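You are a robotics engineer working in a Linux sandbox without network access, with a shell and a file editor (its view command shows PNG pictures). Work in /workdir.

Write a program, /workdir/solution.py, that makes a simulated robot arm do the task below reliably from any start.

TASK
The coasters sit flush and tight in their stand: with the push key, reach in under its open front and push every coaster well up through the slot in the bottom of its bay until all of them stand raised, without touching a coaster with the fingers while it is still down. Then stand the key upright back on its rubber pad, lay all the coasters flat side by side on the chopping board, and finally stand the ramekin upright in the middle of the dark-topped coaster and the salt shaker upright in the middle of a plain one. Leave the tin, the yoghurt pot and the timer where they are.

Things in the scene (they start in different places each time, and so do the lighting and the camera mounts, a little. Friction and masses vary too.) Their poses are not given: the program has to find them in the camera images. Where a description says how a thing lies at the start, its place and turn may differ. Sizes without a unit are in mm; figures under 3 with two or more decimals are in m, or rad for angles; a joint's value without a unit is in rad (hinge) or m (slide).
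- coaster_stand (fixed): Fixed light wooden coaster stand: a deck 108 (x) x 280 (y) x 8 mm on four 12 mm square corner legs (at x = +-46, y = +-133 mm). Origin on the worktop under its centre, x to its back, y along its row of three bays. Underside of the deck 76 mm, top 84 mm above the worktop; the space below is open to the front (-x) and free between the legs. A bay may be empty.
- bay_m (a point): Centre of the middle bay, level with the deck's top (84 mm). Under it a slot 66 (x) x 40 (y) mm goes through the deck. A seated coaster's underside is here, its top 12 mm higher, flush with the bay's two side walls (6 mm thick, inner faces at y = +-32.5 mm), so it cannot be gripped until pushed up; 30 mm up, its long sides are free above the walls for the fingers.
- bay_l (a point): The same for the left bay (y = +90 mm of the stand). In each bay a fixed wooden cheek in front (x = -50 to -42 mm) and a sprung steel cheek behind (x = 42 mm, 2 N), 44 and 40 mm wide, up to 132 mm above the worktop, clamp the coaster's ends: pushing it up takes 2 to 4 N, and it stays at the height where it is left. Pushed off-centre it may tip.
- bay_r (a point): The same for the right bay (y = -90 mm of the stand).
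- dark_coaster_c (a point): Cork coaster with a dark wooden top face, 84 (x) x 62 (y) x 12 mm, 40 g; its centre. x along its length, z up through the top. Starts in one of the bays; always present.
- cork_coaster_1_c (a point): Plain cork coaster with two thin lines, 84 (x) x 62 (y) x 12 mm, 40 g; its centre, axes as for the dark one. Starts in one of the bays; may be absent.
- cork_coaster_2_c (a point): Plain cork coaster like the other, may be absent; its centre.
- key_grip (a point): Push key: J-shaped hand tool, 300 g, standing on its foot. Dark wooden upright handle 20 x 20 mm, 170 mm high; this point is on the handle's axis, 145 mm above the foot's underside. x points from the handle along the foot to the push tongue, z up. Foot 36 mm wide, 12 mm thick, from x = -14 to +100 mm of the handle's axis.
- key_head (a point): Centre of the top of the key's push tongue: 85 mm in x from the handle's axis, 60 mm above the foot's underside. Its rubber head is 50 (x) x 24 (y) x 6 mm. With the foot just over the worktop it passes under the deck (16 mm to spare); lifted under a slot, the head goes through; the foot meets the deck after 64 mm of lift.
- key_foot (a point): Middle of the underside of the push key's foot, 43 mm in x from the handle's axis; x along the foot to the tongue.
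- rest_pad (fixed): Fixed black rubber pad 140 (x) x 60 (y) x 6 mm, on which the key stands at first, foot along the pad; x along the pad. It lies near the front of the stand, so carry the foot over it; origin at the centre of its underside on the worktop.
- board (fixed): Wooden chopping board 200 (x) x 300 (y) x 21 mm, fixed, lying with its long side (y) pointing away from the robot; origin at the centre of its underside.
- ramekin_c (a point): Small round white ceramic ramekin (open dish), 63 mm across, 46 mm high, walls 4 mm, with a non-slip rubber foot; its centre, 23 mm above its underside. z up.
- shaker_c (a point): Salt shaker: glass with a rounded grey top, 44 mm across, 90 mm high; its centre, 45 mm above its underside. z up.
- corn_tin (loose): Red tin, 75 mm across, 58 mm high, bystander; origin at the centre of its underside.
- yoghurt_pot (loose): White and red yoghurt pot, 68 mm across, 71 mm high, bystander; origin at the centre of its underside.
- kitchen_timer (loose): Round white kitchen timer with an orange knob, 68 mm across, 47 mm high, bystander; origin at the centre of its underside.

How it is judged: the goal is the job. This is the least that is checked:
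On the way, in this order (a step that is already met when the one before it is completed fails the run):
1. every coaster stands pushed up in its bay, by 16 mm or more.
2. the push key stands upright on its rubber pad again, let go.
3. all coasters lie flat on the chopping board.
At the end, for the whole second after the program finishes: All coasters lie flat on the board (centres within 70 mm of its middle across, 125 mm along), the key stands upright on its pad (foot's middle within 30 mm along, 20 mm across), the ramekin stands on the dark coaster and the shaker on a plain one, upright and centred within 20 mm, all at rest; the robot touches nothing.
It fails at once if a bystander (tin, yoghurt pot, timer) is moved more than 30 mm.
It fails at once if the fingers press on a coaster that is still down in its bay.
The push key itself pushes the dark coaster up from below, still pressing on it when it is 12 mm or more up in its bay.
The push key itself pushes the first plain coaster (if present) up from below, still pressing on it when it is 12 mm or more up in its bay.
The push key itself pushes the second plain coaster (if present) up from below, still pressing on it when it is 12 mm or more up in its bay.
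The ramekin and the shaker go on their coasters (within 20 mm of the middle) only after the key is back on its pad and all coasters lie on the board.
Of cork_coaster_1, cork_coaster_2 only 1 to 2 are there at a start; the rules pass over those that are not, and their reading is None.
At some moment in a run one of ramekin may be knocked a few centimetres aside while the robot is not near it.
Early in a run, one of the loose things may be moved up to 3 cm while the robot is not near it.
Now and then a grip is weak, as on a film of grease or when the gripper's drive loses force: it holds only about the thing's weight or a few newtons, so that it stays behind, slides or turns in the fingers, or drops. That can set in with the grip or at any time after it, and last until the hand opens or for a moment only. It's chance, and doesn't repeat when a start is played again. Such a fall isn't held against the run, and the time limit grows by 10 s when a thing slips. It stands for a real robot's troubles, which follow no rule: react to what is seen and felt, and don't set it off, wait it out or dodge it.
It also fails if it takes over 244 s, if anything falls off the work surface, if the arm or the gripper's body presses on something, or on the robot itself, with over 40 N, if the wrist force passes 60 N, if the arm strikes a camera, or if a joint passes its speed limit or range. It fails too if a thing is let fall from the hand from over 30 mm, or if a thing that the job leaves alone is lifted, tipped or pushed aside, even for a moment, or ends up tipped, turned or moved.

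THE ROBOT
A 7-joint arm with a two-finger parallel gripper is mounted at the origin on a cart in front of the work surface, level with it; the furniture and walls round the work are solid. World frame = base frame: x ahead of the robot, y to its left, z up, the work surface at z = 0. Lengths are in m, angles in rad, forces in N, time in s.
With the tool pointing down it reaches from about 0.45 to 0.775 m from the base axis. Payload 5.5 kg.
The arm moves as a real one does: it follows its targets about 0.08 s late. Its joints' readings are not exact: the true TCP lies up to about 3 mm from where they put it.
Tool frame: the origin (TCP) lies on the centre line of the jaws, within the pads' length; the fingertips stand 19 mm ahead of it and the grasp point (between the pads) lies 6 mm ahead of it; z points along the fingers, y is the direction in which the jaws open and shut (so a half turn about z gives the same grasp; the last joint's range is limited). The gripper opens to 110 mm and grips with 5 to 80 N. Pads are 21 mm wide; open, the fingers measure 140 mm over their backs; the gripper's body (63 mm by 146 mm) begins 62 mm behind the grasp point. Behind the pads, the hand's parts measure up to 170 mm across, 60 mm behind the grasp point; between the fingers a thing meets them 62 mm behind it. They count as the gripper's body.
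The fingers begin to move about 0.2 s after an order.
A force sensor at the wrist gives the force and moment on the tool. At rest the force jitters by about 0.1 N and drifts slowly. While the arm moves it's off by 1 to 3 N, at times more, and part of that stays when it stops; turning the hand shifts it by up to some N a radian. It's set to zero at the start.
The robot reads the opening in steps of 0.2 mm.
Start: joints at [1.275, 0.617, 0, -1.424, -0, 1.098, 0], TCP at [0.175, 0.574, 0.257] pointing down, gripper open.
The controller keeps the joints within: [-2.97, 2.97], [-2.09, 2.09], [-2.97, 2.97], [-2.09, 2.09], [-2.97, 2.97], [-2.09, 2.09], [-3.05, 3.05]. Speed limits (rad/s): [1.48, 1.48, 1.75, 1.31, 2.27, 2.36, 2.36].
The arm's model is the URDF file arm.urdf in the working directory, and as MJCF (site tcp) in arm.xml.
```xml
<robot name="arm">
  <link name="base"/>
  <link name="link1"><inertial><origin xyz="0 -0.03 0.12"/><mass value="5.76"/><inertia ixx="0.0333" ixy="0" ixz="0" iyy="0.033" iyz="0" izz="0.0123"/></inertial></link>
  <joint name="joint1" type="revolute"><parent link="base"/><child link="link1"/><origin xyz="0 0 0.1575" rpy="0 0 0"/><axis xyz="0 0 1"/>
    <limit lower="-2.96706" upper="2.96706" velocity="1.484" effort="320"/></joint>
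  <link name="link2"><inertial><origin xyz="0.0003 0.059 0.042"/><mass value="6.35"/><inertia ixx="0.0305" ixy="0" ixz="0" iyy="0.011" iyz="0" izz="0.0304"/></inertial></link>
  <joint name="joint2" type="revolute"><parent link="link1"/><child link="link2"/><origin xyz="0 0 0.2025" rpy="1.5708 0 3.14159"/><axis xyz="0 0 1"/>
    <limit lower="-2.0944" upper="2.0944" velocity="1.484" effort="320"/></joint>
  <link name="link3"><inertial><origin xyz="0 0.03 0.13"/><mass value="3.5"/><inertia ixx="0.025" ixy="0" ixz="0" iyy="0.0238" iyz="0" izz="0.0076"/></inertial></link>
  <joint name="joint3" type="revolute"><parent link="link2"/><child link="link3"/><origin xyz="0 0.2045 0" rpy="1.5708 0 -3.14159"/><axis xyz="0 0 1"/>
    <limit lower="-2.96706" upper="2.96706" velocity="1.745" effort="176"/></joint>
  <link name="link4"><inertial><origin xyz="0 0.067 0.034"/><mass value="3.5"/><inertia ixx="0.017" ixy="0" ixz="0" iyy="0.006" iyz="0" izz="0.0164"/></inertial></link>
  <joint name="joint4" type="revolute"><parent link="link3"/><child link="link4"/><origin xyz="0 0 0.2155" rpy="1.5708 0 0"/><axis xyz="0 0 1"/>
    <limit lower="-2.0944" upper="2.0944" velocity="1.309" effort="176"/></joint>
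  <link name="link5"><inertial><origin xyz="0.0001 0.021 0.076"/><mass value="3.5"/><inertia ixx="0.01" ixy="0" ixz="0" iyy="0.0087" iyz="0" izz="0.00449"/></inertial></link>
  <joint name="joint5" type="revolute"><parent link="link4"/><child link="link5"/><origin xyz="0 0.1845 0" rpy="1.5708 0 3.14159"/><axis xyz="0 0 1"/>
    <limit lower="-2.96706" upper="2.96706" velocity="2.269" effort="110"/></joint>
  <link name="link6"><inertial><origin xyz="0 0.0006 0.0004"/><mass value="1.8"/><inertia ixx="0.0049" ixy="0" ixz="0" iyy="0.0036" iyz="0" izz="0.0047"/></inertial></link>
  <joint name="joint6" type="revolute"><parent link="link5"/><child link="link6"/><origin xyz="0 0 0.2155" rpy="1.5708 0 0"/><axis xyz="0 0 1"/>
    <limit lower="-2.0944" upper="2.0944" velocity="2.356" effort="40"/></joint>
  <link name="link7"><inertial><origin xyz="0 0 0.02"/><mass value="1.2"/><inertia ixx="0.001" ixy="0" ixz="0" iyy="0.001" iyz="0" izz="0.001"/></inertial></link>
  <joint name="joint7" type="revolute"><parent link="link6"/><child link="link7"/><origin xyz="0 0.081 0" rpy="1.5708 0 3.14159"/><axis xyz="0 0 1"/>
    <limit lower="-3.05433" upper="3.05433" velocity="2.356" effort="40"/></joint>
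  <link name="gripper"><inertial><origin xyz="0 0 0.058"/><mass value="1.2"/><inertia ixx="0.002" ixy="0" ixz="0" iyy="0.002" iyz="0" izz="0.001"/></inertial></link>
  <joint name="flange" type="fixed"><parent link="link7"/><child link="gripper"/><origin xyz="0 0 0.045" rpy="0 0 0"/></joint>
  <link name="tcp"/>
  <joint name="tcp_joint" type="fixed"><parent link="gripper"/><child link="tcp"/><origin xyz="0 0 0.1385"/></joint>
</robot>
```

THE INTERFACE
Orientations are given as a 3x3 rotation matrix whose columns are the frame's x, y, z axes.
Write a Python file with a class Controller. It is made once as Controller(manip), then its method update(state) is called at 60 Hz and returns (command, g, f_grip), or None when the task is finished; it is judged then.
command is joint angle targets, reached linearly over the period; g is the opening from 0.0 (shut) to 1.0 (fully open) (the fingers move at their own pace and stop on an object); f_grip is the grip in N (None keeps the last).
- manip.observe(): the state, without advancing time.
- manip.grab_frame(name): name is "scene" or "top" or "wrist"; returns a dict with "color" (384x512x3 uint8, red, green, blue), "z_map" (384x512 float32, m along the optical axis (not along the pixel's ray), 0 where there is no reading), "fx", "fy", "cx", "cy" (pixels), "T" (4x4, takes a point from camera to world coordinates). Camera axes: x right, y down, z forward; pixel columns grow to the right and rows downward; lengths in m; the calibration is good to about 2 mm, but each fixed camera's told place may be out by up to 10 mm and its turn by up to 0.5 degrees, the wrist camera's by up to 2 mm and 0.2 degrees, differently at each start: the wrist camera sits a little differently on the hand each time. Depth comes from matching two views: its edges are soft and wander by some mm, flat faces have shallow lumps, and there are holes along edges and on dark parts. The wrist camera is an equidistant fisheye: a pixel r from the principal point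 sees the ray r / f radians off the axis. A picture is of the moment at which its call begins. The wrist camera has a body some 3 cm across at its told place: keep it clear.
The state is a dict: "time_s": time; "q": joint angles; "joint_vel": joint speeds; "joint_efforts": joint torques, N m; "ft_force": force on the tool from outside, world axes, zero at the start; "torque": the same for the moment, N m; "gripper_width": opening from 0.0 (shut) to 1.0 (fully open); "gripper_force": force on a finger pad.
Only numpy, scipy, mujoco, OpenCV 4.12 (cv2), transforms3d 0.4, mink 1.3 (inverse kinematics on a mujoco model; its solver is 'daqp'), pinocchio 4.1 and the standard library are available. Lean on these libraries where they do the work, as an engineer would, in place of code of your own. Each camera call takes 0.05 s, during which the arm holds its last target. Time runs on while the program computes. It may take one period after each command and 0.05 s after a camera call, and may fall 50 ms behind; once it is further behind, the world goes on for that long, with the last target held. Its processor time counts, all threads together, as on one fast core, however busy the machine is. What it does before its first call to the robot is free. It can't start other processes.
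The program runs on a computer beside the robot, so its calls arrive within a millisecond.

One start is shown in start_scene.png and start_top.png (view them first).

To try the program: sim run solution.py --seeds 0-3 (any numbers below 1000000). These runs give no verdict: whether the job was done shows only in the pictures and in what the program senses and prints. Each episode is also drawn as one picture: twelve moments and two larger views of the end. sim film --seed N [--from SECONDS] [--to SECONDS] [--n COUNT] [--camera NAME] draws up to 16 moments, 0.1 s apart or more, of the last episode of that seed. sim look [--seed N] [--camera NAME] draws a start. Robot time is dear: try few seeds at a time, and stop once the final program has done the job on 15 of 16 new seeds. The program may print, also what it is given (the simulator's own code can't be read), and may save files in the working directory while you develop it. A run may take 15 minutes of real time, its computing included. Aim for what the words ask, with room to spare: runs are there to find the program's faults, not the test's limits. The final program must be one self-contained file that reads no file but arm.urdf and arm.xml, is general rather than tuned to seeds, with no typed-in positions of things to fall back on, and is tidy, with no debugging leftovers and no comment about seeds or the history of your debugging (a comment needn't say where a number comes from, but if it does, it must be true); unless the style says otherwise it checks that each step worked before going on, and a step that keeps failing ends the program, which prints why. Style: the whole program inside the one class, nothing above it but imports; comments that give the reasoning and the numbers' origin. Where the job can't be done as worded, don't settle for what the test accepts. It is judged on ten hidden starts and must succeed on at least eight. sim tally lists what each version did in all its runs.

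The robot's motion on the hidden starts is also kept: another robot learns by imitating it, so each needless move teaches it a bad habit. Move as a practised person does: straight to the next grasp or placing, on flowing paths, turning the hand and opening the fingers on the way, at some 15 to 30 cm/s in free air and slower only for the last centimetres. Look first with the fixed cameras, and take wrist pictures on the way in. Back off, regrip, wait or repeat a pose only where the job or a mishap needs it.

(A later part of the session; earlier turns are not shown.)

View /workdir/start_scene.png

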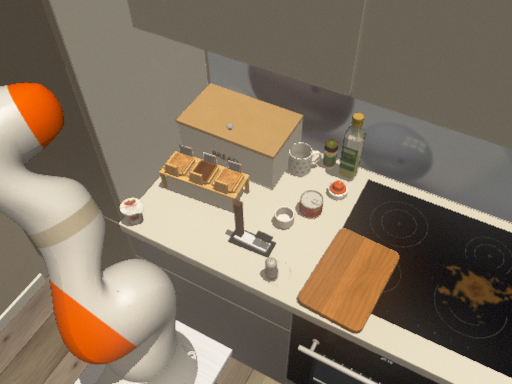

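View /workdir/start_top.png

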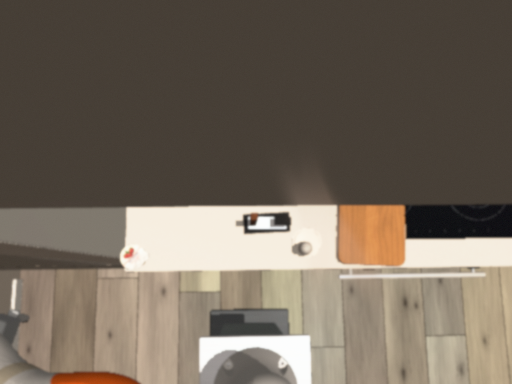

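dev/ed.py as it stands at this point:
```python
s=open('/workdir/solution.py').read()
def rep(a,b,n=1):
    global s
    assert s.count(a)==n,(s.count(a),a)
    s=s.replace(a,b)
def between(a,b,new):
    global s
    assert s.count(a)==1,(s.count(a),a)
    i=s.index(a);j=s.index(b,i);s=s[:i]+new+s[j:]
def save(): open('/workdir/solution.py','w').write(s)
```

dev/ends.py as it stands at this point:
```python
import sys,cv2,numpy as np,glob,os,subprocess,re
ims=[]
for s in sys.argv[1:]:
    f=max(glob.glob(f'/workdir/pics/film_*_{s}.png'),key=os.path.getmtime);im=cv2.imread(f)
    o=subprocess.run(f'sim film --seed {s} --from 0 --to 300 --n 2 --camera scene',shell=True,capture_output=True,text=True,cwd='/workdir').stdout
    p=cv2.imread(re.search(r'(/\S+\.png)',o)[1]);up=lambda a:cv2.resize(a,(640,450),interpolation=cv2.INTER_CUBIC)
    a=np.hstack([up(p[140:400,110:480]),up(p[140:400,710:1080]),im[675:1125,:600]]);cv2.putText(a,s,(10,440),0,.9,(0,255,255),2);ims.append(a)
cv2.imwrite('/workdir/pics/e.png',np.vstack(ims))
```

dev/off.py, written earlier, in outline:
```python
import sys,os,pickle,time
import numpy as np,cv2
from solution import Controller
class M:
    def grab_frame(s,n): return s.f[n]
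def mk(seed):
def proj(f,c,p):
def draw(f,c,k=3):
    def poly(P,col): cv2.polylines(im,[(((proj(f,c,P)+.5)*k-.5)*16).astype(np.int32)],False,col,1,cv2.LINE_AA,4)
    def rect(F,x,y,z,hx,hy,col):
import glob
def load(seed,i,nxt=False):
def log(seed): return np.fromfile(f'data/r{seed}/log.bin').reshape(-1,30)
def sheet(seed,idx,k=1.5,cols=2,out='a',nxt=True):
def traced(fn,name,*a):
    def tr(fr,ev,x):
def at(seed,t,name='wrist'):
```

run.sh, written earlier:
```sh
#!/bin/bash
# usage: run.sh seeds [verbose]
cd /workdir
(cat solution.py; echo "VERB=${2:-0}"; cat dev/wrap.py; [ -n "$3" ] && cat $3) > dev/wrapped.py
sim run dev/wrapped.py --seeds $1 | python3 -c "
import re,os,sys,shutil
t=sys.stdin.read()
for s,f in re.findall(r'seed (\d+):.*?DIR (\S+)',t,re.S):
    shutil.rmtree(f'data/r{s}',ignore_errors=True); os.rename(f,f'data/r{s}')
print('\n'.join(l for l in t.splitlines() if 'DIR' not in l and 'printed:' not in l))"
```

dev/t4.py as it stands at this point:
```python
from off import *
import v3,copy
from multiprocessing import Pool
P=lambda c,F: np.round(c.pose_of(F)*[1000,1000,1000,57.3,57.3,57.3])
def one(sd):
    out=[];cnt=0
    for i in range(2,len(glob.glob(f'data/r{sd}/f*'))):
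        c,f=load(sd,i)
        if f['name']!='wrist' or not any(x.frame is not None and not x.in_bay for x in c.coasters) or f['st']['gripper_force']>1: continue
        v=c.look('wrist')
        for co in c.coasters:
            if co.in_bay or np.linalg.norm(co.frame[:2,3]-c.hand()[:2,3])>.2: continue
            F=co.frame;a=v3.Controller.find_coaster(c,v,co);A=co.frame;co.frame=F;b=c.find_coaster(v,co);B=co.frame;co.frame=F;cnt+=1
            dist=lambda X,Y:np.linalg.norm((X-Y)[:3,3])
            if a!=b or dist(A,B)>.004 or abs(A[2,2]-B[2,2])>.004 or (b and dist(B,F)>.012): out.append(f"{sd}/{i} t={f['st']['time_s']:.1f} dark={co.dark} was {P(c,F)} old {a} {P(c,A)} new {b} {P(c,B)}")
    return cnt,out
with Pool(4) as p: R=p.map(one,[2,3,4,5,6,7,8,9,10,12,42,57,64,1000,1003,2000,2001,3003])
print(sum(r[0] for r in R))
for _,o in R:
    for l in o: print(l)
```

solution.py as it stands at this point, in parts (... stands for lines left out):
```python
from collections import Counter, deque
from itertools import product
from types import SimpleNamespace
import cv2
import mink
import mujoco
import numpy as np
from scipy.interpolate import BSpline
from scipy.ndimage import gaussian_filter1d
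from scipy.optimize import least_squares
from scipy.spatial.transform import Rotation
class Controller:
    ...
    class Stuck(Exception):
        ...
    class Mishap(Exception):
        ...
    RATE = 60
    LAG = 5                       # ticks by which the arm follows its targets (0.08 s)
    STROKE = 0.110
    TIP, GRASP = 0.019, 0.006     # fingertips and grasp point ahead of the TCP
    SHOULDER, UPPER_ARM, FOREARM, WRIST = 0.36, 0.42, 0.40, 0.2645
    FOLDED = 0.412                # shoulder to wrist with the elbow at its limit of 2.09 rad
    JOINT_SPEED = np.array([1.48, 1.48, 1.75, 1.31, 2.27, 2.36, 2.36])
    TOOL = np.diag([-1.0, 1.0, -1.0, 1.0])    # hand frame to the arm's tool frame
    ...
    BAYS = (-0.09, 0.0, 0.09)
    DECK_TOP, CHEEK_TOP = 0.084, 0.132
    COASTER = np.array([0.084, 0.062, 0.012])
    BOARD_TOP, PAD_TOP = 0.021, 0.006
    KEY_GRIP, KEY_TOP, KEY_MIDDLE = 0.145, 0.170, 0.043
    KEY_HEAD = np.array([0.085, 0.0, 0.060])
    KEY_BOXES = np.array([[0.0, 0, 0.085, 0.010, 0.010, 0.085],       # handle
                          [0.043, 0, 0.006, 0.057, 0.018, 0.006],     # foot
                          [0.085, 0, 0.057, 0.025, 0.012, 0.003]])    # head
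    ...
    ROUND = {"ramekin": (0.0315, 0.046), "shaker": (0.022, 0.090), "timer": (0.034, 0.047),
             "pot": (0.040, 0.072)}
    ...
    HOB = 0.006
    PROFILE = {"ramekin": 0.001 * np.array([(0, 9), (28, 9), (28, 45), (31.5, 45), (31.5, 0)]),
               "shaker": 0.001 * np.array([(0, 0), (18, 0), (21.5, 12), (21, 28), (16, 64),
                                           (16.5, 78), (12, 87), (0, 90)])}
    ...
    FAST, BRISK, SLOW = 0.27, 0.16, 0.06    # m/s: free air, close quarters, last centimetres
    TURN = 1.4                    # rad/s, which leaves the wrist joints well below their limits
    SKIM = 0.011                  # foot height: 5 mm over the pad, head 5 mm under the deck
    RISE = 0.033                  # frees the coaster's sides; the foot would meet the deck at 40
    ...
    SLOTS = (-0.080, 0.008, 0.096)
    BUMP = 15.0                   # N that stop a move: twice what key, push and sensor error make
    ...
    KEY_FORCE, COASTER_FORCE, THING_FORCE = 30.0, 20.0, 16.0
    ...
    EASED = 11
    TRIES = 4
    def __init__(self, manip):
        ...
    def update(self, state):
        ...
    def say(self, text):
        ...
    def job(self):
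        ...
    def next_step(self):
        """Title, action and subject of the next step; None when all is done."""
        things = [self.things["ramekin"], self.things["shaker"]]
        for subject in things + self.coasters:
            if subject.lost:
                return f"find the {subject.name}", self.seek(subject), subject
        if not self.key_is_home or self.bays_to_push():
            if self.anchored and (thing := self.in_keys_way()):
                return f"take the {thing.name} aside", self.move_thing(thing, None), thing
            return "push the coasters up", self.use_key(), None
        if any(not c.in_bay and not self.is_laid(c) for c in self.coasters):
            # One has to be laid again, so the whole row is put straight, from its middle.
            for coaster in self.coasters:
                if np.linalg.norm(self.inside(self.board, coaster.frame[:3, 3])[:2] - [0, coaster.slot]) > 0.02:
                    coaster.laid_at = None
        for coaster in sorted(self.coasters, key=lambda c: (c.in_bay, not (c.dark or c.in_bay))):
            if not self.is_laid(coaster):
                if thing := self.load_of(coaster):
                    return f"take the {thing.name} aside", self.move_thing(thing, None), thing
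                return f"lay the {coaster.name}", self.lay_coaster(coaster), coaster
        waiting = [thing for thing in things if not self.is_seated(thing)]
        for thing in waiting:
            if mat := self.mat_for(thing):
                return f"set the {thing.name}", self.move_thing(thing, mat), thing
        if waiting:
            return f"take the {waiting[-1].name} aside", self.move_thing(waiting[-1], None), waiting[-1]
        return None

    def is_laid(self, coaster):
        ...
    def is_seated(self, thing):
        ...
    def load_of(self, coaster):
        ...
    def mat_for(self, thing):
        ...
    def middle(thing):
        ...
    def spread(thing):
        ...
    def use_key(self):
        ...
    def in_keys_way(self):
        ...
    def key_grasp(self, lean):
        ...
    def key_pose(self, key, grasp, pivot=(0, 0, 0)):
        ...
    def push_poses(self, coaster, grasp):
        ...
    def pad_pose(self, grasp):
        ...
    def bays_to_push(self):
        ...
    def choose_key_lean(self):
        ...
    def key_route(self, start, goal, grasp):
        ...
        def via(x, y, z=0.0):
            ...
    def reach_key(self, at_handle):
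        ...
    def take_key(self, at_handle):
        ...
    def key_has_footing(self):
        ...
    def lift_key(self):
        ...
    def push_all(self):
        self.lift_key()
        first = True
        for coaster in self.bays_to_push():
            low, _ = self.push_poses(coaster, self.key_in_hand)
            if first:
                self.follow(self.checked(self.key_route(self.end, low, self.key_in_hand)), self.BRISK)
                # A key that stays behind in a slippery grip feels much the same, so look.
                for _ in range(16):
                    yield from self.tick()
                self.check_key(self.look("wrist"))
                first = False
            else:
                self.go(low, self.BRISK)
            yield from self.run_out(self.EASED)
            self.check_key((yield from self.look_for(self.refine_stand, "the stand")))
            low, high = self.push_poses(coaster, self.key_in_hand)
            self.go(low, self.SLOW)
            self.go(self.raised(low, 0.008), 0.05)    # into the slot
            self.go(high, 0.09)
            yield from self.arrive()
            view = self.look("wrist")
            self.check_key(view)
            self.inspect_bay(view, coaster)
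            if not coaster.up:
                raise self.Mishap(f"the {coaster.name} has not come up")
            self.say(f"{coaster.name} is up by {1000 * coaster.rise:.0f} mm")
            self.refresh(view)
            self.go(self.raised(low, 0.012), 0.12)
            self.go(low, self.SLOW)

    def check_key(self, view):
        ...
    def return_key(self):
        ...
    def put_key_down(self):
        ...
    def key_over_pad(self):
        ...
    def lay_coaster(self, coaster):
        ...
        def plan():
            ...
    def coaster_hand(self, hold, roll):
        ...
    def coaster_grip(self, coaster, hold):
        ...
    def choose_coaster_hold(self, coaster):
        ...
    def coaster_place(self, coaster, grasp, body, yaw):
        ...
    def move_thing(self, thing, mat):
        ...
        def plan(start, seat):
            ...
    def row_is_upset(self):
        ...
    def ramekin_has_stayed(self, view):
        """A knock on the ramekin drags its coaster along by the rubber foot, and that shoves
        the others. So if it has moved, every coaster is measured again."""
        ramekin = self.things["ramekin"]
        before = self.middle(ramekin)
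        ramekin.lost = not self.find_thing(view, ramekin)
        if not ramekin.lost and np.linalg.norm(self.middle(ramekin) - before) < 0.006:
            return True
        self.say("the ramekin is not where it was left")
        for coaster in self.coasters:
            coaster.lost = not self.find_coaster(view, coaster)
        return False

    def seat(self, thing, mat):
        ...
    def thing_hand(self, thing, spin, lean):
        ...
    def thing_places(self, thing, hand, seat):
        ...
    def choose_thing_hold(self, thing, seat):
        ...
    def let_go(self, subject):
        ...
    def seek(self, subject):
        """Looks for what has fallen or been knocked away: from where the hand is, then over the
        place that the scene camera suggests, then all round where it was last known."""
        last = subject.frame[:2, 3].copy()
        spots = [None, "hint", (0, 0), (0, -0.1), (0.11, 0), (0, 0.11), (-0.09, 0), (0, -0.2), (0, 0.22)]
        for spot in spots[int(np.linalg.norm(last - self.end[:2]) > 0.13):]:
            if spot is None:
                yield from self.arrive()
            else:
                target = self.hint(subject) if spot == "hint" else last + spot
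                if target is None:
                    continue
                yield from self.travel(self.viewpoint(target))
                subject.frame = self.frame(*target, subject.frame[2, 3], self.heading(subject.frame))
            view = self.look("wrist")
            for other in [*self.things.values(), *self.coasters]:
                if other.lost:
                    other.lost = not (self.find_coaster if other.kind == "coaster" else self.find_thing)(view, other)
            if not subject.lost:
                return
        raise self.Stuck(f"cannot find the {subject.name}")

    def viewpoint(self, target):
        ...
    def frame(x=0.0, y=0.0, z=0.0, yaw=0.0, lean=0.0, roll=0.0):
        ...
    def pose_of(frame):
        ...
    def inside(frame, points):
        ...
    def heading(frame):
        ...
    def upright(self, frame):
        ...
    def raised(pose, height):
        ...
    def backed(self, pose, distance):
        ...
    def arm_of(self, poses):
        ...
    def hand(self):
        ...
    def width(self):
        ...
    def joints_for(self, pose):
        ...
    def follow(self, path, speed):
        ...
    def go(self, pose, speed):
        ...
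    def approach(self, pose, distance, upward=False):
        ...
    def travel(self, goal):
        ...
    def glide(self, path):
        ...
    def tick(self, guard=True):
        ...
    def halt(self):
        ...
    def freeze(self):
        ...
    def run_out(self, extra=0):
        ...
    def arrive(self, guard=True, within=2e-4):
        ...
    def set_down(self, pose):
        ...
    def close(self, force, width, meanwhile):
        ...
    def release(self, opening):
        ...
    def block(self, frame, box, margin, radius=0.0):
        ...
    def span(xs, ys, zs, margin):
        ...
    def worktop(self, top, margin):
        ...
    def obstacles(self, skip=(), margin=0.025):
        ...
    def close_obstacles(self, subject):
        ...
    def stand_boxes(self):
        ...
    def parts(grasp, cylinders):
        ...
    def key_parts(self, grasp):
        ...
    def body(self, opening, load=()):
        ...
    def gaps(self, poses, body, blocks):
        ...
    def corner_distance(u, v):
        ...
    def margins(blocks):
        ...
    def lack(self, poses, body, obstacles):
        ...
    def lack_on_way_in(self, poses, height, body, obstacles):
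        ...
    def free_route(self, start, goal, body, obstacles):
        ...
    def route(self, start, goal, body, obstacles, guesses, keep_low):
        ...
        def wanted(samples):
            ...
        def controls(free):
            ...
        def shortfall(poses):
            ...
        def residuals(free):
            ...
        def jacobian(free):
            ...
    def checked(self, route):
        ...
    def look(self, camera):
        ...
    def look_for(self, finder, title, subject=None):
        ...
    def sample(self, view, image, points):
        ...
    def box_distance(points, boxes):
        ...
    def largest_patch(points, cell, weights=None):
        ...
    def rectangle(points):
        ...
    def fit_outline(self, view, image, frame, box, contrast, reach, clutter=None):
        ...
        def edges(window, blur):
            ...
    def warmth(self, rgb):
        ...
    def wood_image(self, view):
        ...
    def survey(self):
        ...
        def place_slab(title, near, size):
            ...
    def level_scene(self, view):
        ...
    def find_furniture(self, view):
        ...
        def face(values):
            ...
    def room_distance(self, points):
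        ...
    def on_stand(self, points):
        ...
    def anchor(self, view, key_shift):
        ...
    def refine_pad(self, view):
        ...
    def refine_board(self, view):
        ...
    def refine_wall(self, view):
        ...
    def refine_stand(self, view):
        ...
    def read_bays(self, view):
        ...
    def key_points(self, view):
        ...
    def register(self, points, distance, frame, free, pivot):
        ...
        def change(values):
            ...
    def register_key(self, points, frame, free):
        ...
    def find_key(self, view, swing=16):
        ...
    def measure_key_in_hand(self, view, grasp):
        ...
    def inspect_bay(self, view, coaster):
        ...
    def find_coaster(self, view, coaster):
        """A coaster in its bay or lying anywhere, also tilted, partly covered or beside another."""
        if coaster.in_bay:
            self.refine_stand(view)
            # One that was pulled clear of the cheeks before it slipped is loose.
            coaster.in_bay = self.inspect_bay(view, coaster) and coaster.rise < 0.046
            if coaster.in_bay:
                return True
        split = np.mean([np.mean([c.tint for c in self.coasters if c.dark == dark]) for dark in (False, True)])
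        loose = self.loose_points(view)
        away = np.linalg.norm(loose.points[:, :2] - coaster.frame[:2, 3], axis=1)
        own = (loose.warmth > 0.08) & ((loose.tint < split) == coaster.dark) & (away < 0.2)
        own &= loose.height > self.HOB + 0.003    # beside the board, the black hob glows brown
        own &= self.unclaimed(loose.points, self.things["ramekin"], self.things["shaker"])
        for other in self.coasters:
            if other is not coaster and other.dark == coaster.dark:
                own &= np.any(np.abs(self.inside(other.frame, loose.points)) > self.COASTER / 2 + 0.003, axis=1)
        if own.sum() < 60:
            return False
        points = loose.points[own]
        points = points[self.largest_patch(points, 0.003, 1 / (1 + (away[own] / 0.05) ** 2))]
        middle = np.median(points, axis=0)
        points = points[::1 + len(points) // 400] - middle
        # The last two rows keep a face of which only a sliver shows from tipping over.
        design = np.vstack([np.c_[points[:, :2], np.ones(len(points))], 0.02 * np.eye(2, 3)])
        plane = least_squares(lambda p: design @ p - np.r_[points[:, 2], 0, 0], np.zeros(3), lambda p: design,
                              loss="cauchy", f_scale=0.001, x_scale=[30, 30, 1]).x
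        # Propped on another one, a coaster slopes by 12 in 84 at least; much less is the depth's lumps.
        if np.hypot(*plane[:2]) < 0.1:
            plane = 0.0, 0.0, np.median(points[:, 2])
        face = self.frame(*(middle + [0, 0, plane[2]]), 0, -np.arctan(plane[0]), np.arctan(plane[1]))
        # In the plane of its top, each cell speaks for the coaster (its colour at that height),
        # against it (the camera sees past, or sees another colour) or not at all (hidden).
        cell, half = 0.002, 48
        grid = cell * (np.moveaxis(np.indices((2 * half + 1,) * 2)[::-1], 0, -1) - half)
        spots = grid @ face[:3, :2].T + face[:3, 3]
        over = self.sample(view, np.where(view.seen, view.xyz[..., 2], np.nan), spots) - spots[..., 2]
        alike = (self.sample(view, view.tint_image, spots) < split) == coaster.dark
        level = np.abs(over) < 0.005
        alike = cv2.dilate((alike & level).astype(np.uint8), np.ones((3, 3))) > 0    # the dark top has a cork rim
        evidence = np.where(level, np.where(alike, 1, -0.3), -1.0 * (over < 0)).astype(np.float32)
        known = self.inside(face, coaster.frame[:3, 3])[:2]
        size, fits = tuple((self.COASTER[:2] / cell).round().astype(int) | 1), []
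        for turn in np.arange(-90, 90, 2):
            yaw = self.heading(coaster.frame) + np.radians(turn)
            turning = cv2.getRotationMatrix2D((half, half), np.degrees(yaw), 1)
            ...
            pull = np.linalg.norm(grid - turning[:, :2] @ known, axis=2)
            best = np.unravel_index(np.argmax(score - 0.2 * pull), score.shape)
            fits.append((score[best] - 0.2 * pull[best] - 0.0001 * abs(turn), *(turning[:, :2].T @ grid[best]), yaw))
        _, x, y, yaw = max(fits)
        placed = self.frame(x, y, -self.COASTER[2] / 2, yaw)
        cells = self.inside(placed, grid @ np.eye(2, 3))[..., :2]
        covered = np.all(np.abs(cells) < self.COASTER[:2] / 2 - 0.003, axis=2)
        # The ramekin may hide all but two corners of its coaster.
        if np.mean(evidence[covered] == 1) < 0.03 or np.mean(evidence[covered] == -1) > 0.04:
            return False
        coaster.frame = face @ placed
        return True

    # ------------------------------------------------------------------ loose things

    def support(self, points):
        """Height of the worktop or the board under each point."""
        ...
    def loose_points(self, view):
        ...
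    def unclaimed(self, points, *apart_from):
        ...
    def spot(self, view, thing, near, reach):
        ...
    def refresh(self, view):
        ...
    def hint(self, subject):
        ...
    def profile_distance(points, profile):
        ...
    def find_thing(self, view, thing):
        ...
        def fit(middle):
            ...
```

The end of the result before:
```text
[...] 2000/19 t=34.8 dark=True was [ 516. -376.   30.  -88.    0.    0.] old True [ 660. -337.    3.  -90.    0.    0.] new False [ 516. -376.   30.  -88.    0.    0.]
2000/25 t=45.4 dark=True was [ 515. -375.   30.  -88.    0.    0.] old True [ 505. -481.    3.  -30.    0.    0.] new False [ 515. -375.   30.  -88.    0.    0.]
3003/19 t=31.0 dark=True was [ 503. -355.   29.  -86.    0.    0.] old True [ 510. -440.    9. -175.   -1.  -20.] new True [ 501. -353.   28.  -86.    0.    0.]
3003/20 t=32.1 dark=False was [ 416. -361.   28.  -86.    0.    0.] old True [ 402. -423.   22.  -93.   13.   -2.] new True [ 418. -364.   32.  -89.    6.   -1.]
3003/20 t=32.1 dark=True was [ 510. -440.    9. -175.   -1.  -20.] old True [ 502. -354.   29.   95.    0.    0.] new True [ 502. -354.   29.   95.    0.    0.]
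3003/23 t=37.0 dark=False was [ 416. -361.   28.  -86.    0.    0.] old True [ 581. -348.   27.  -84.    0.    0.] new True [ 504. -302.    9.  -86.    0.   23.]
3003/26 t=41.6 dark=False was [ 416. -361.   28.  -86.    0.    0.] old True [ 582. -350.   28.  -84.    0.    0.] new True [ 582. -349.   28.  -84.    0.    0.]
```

```bash
cd /workdir && cat > dev/e1.py <<'E'
from ed import *
between('''        split = np.mean([np.mean([c.tint''','''        points = loose.points[own]
''','''        split = np.mean([np.mean([c.tint for c in self.coasters if c.dark == dark]) for dark in (False, True)])

        def open_to_it(points):
            """Not the board, nor the hob (which glows brown beside it), nor another coaster."""
            free = points[:, 2] - self.support(points) > self.HOB + 0.003
            for other in self.coasters:
                if other is not coaster and (other.dark == coaster.dark or not other.lost):
                    free &= np.any(np.abs(self.inside(other.frame, points)) > self.COASTER / 2 + 0.003, axis=1)
            return free

        loose = self.loose_points(view)
        away = np.linalg.norm(loose.points[:, :2] - coaster.frame[:2, 3], axis=1)
        own = ((loose.warmth > 0.08) & ((loose.tint < split) == coaster.dark) & (away < 0.2) & open_to_it(loose.points)
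               & self.unclaimed(loose.points, self.things["ramekin"], self.things["shaker"]))
        if own.sum() < 60:
            return False
''')
rep('''        level = np.abs(over) < 0.005
''','''        alike &= open_to_it(spots.reshape(-1, 3)).reshape(alike.shape)
        level = np.abs(over) < 0.004
''')
between('''        # The ramekin may hide all but two corners''','''        coaster.frame = face @ placed''','''        # The ramekin may hide all but two corners of its coaster; else a third has to show.
        under = np.linalg.norm(self.middle(self.things["ramekin"])[:2] - (face @ placed)[:2, 3]) < 0.04
        if np.mean(evidence[covered] == 1) < (0.03 if under else 0.33) or np.mean(evidence[covered] == -1) > 0.04:
            return False
        if np.mean(open_to_it(spots[covered])) < 0.8:
            return False
''')
rep('''        for coaster in self.coasters:
            coaster.lost = not self.find_coaster(view, coaster)
        return False
''','''        for coaster in self.coasters:
            coaster.lost = True
        self.find_lost(view)
        return False
''')
rep('''            view = self.look("wrist")
            for other in [*self.things.values(), *self.coasters]:
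                if other.lost:
                    other.lost = not (self.find_coaster if other.kind == "coaster" else self.find_thing)(view, other)
            if not subject.lost:
                return
        raise self.Stuck(f"cannot find the {subject.name}")
''','''            self.find_lost(self.look("wrist"))
            if not subject.lost:
                return
        raise self.Stuck(f"cannot find the {subject.name}")

    def find_lost(self, view):
        """The dark coaster comes before the plain ones, since its cork rim could pass for one."""
        for subject in [*self.things.values(), *sorted(self.coasters, key=lambda c: not c.dark)]:
            if subject.lost:
                finder = self.find_coaster if subject.kind == "coaster" else self.find_thing
                subject.lost = not finder(view, subject)
''')
save()
E
cd dev && python3 e1.py; python3 - <<'E'
s=open('t4.py').read()
s=s.replace("        v=c.look('wrist')\n","        v=c.look('wrist');r=c.things['ramekin']\n        if np.linalg.norm(r.frame[:2,3]-c.hand()[:2,3])<.2: c.find_thing(v,r)\n")
s=s.replace("if a!=b or dist(A,B)>.004 or abs(A[2,2]-B[2,2])>.004 or (b and dist(B,F)>.012):","if (b and (dist(B,F)>.006 or abs(B[2,2]-F[2,2])>.004)) or (not b and np.linalg.norm(F[:2,3]-c.hand()[:2,3])<.06):")
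open('t4.py','w').write(s)
E
python3 t4.py
```

```text
347
2/32 t=45.9 dark=True was [ 507. -344.   29.  -85.    1.   -0.] old True [ 566. -389.   28.  -75.    0.    0.] new True [ 566. -387.   29.  -75.    0.    0.]
2/32 t=45.9 dark=False was [ 596. -339.   28.  -85.    0.    0.] old True [ 615. -341.   28.  -73.    0.    0.] new True [ 615. -341.   28.  -73.    0.    0.]
5/17 t=25.9 dark=False was [559. 214. 153.  -9.   0.   0.] old True [559. 253. 122.  -5.   0.   0.] new True [557. 253. 122.  -5.   0.   0.]
9/28 t=44.9 dark=True was [ 509. -344.   31.   90.   -2.   -0.] old True [ 444. -418.   30.   76.    0.    0.] new True [ 444. -418.   30.   76.    0.    0.]
9/28 t=44.9 dark=False was [ 422. -349.   29.  -90.   -0.   -0.] old True [ 397. -357.   29. -108.    0.    0.] new True [ 397. -356.   29. -106.    0.    0.]
10/39 t=49.8 dark=True was [ 511. -370.   28.  -99.    0.    0.] old True [ 579. -242.   18.  -94.  -17.   -1.] new True [ 579. -242.   18.  -94.  -17.   -1.]
10/40 t=50.7 dark=True was [ 511. -370.   28.  -99.    0.    0.] old True [ 575. -241.   18.  -91.  -16.    0.] new True [ 575. -241.   18.  -91.  -16.    0.]
10/41 t=51.7 dark=True was [ 511. -370.   28.  -99.    0.    0.] old True [ 577. -243.   18.  -93.  -17.   -0.] new True [ 578. -241.   18.  -95.  -17.    1.]
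10/42 t=52.0 dark=True was [ 511. -370.   28.  -99.    0.    0.] old True [ 578. -242.   18.  -91.  -17.   -0.] new True [ 578. -242.   18.  -91.  -17.   -0.]
10/45 t=56.5 dark=True was [ 511. -370.   28.  -99.    0.    0.] old True [ 578. -248.   19.  -93.  -17.   -0.] new True [ 578. -246.   18.  -93.  -17.   -0.]
12/33 t=30.3 dark=True was [ 567. -213.    1.   57.    0.    0.] old True [597. -92.   8.  29.   0.   0.] new True [597. -92.   8.  29.   0.   0.]
3003/20 t=32.1 dark=True was [ 510. -440.    9. -175.   -1.  -20.] old True [ 502. -354.   29.   95.    0.    0.] new True [ 502. -354.   29.   95.    0.    0.]
```

```bash
cd /workdir/dev && python3 dry.py "[1,5,64,82]"; cd ..; awk 'length>120{print FILENAME":"FNR": "length}' solution.py; md5sum solution.py; sim run solution.py --seeds 4000-4003; python3 dev/ends.py 4000 4001 4002 4003
```

View /workdir/pics/e.png

```text
1 None handle/foot [32. 30.] ['50.9 s  done'] js 0.75 err 0.0 {}
5 None handle/foot [71. 65.] ['38.9 s  done'] js 0.68 err 0.0 {}
64 None handle/foot [137. 101.] ['8.3 s  ramekin stands aside', '44.3 s  done'] js 0.85 err 3.0 {'hand/wrist': (7, 4.5)}
82 None handle/foot [65. 59.] ['39.3 s  done'] js 0.67 err 0.0 {}
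5c71d85fb6c77ae6aa8036e7b9587a80  solution.py
seed 4000: ran (38.61 s, 0.24 s of it while the program computed)
  peaks (forces smoothed over 0.04 s; joint_speed as a share of its limit): {'wrist_N': 5.01, 'joint_speed': 0.73}
  printed:
       6.7 s  plain coaster of the middle bay is up by 31 mm
       9.0 s  dark coaster of the right bay is up by 32 mm
      12.1 s  key is back on its pad
      18.2 s  dark coaster of the right bay lies on the board
      25.2 s  plain coaster of the middle bay lies on the board
      30.4 s  ramekin stands on the dark coaster of the right bay
      37.1 s  shaker stands on the plain coaster of the middle bay
      37.3 s  done
seed 4001: ran (39.27 s, 0.27 s of it while the program computed)
  peaks (forces smoothed over 0.04 s; joint_speed as a share of its limit): {'wrist_N': 5.28, 'joint_speed': 0.65}
  printed:
       6.5 s  dark coaster of the left bay is up by 32 mm
       9.4 s  plain coaster of the right bay is up by 31 mm
      12.5 s  key is back on its pad
      18.6 s  plain coaster of the right bay lies on the board
      21.9 s  the ramekin has moved by 83 mm
      26.5 s  dark coaster of the left bay lies on the board
      31.9 s  ramekin stands on the dark coaster of the left bay
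      37.8 s  shaker stands on the plain coaster of the right bay
      38.0 s  done
seed 4002: ran (38.38 s, 0.39 s of it while the program computed)
  peaks (forces smoothed over 0.04 s; joint_speed as a share of its limit): {'wrist_N': 5.23, 'joint_speed': 0.61}
  printed:
       7.3 s  dark coaster of the right bay is up by 32 mm
       9.7 s  plain coaster of the middle bay is up by 31 mm
      12.0 s  plain coaster of the left bay is up by 31 mm
      15.4 s  key is back on its pad
      17.6 s  the ramekin has moved by 64 mm
      21.5 s  dark coaster of the right bay lies on the board
      28.9 s  plain coaster of the middle bay lies on the board
      36.8 s  plain coaster of the left bay lies on the board
      36.8 s  set the ramekin: there is no room to take hold of it
      37.0 s  set the ramekin: there is no room to take hold of it
      37.0 s  set the ramekin: there is no room to take hold of it
      37.0 s  set the ramekin: there is no room to take hold of it
      37.0 s  giving up: could not set the ramekin in 4 tries
seed 4003: ran (65.7 s, 0.3 s of it while the program computed)
  peaks (forces smoothed over 0.04 s; joint_speed as a share of its limit): {'wrist_N': 16.94, 'joint_speed': 0.72}
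  printed:
       7.0 s  plain coaster of the middle bay is up by 31 mm
       9.2 s  dark coaster of the left bay is up by 32 mm
      12.5 s  key is back on its pad
      19.2 s  plain coaster of the middle bay lies on the board
      23.4 s  lay the dark coaster of the left bay: it has slipped out of the fingers
      29.9 s  dark coaster of the left bay lies on the board
      35.6 s  ramekin stands on the dark coaster of the left bay
      39.8 s  the ramekin is not where it was left
      42.5 s  shaker stands aside
      47.5 s  ramekin stands aside
      52.4 s  dark coaster of the left bay lies on the board
      58.2 s  ramekin stands on the dark coaster of the left bay
      64.2 s  shaker stands on the plain coaster of the middle bay
      64.4 s  done
seed 4000 drawn, picture: /workdir/pics/film_135_4000.png
seed 4001 drawn, picture: /workdir/pics/film_135_4001.png
seed 4002 drawn, picture: /workdir/pics/film_135_4002.png
seed 4003 drawn, picture: /workdir/pics/film_135_4003.png
4 run
```

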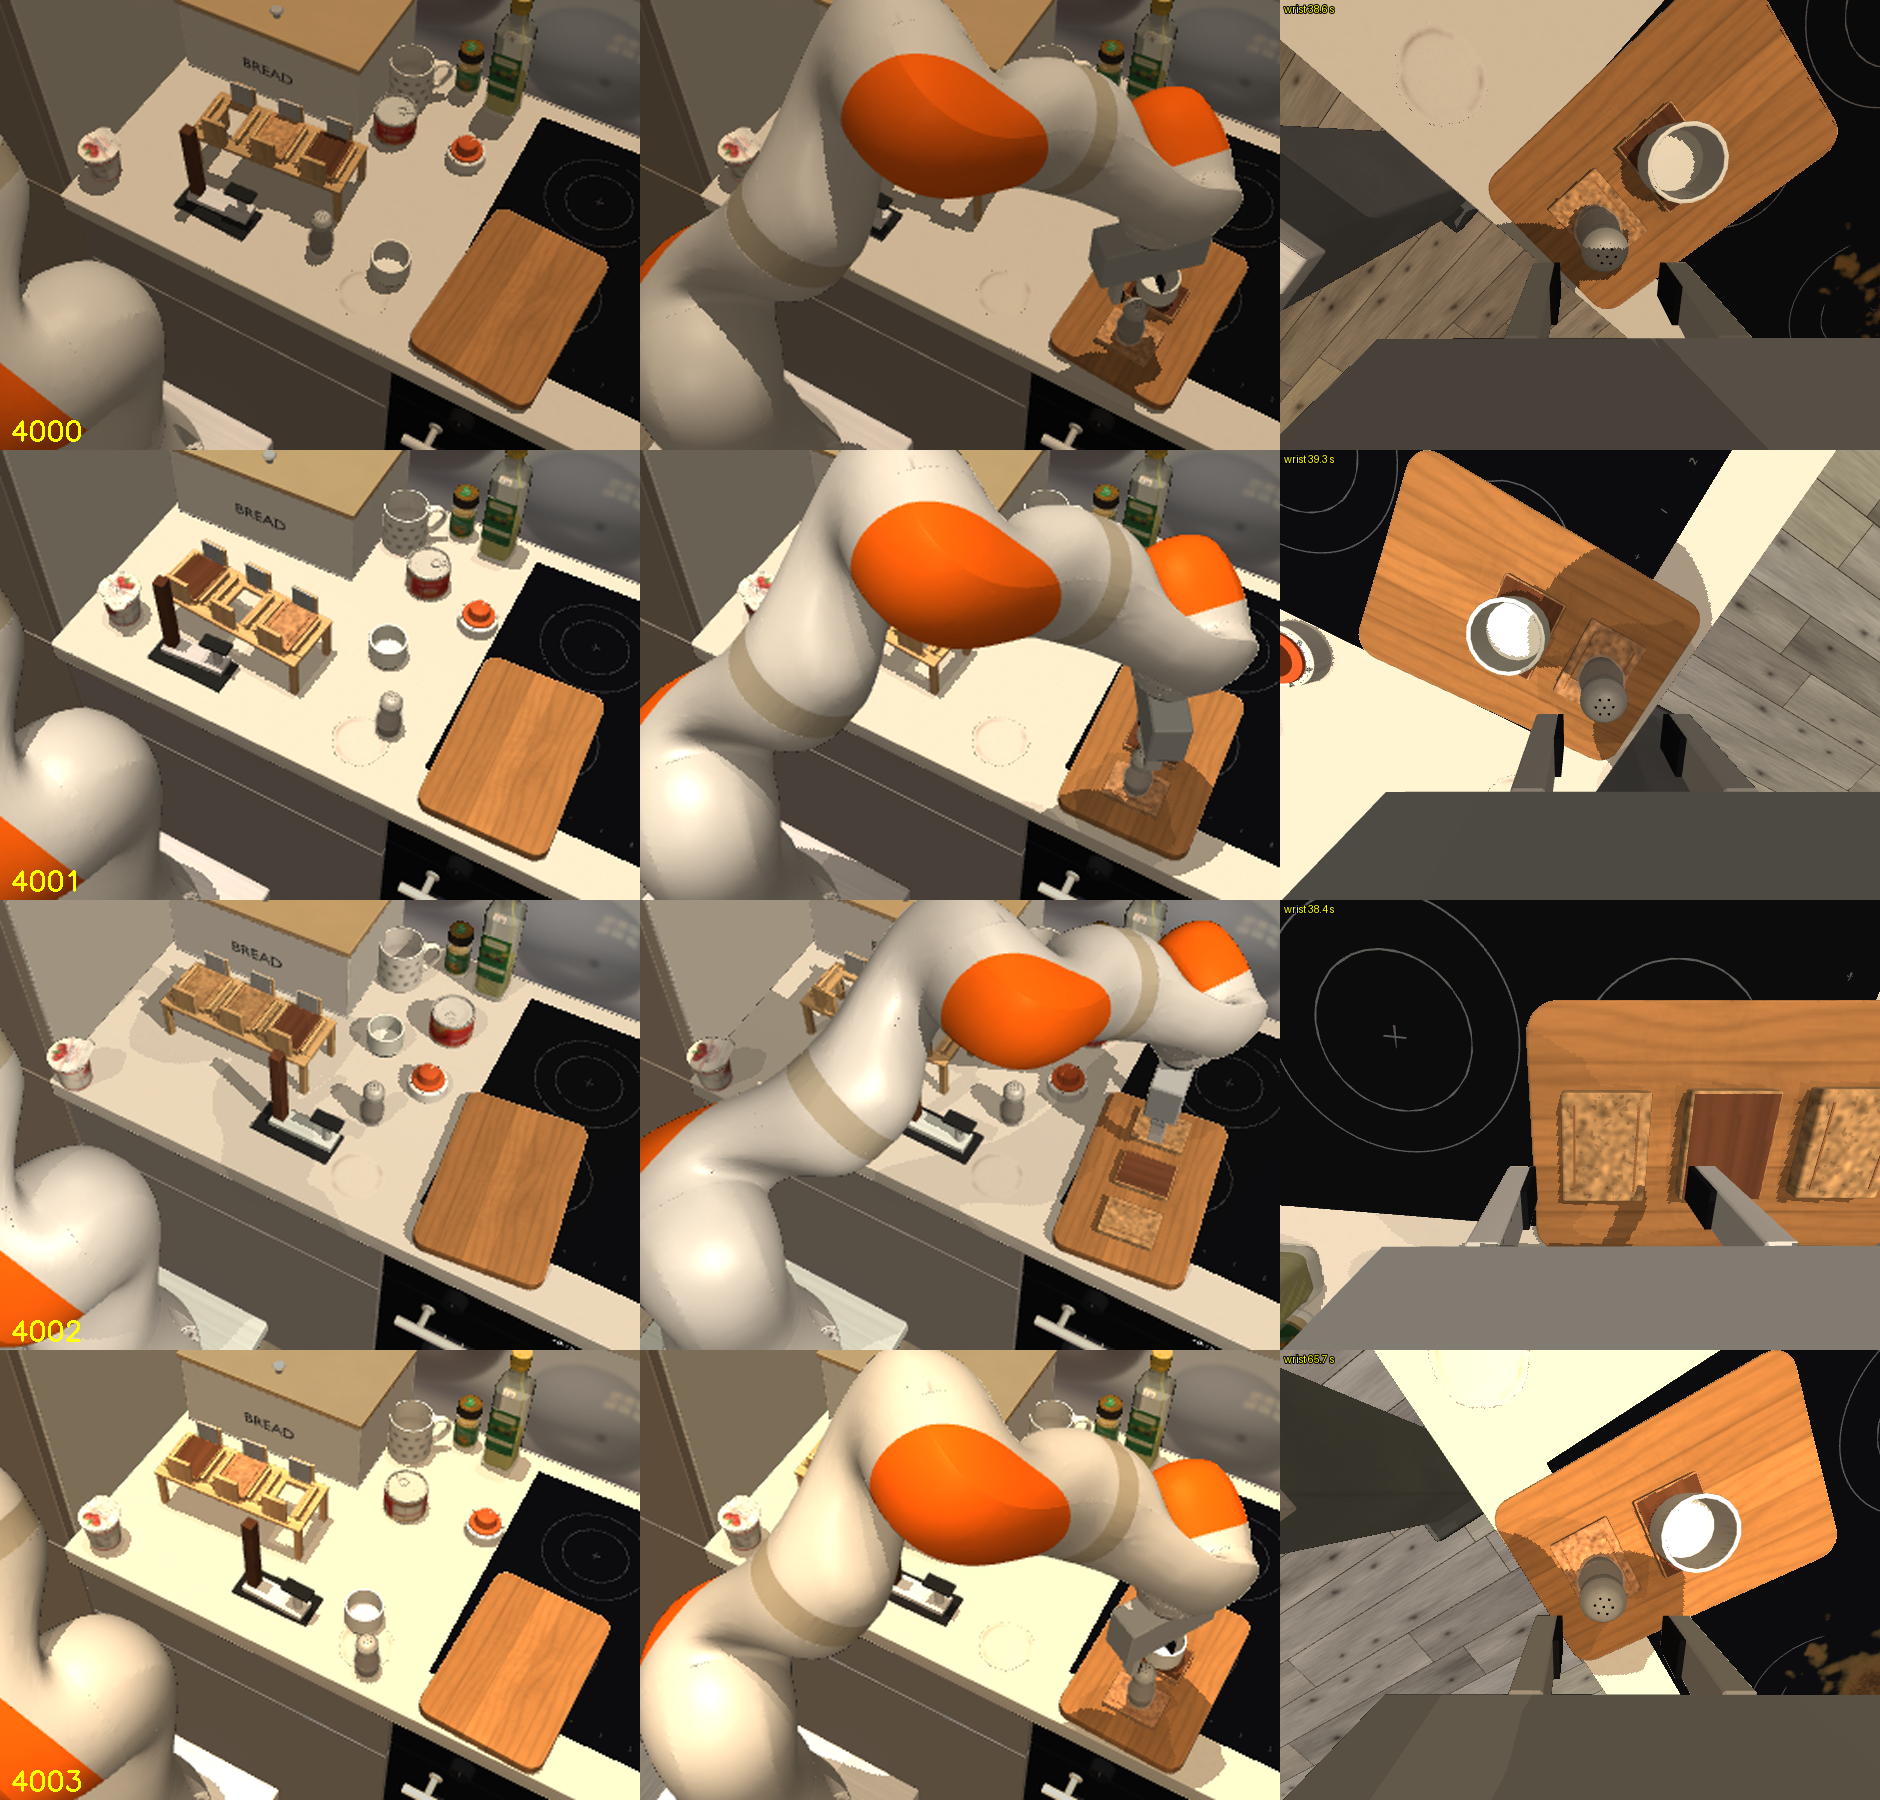

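```bash
cd /workdir && dev/run.sh 4002 0 | tail -8; cat > dev/t4.py <<'E'
from off import *
n=len(glob.glob('data/r4002/f*'));S=[i for i in range(n) if load(4002,i)[1]['name']=='scene']
c,f=load(4002,S[-1],True);im=draw(f,c,4)[480:1000,700:1400];cv2.imwrite('pics/a.png',cv2.resize(im,None,fx=1.6,fy=1.6))
c,f=load(4002,n-1,True);t=c.things['ramekin'];c.opening=.085
print({k:np.round(x.frame[:2,3]*1e3).tolist() for k,x in c.things.items()},c.pose_of(c.stand),{k:np.round([b[0]-b[3],b[1]-b[4],b[5],b[6]],3).tolist() for k,b in c.room.items()})
ob=c.close_obstacles(t);names=list(ob)+['reach','wrist'];B=np.array(list(ob.values()));R=[]
for lean in (0,12,-12,22,-22,32,-32):
  for sp in range(0,360,15):
    p=c.pose_of(t.frame@c.thing_hand(t,np.radians(sp),np.radians(lean)));g=c.gaps(p[None],c.body(.085),B)[0];R.append((round(g.min()*1e3,1),lean,sp,[(names[i],round(g[i]*1e3)) for i in np.argsort(g)[:3]]))
for r in sorted(R)[::-1][:8]: print(r)
E
cd dev; python3 t4.py
```

View /workdir/pics/a.png

```text
      36.8 s  plain coaster of the left bay lies on the board
      38.5 s  set the ramekin: the hand met something (47 N)
      38.8 s  set the ramekin: there is no room to take hold of it
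      38.8 s  set the ramekin: there is no room to take hold of it
      38.8 s  set the ramekin: there is no room to take hold of it
      38.8 s  giving up: could not set the ramekin in 4 tries
seed 4002 drawn, picture: /workdir/pics/film_136_4002.png
1 run
{'pot 1': [360.0, 343.0], 'pot 2': [747.0, -169.0], 'timer': [620.0, -185.0], 'shaker': [531.0, -129.0], 'ramekin': [736.0, -45.0]} [ 0.5703  0.1215  0.0009 -0.0005  0.      0.    ] {'tall cabinet': [0.361, 0.38, -1.0, 2.0], 'its corner': [0.361, 0.394, -1.0, 2.0], 'wall cabinet': [0.61, -2.003, 0.557, 2.0], 'bread bin': [0.689, 0.003, 0.0, 0.181], 'back row': [0.779, -2.003, 0.0, 0.3]}
(np.float64(-2.7), 32, 225, [('back row', -3), ('bread bin', 2), ('pot 2', 11)])
(np.float64(-2.7), -32, 45, [('back row', -3), ('bread bin', 2), ('pot 2', 11)])
(np.float64(-3.4), 22, 225, [('back row', -3), ('bread bin', 1), ('pot 2', 18)])
(np.float64(-4.5), -22, 45, [('bread bin', -5), ('back row', -3), ('pot 2', 18)])
(np.float64(-5.8), 32, 210, [('bread bin', -6), ('back row', 7), ('pot 2', 11)])
(np.float64(-5.8), -32, 30, [('bread bin', -6), ('back row', 7), ('pot 2', 11)])
(np.float64(-10.2), 32, 240, [('back row', -10), ('pot 2', 11), ('bread bin', 12)])
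(np.float64(-10.2), -32, 60, [('back row', -10), ('pot 2', 11), ('bread bin', 12)])
```

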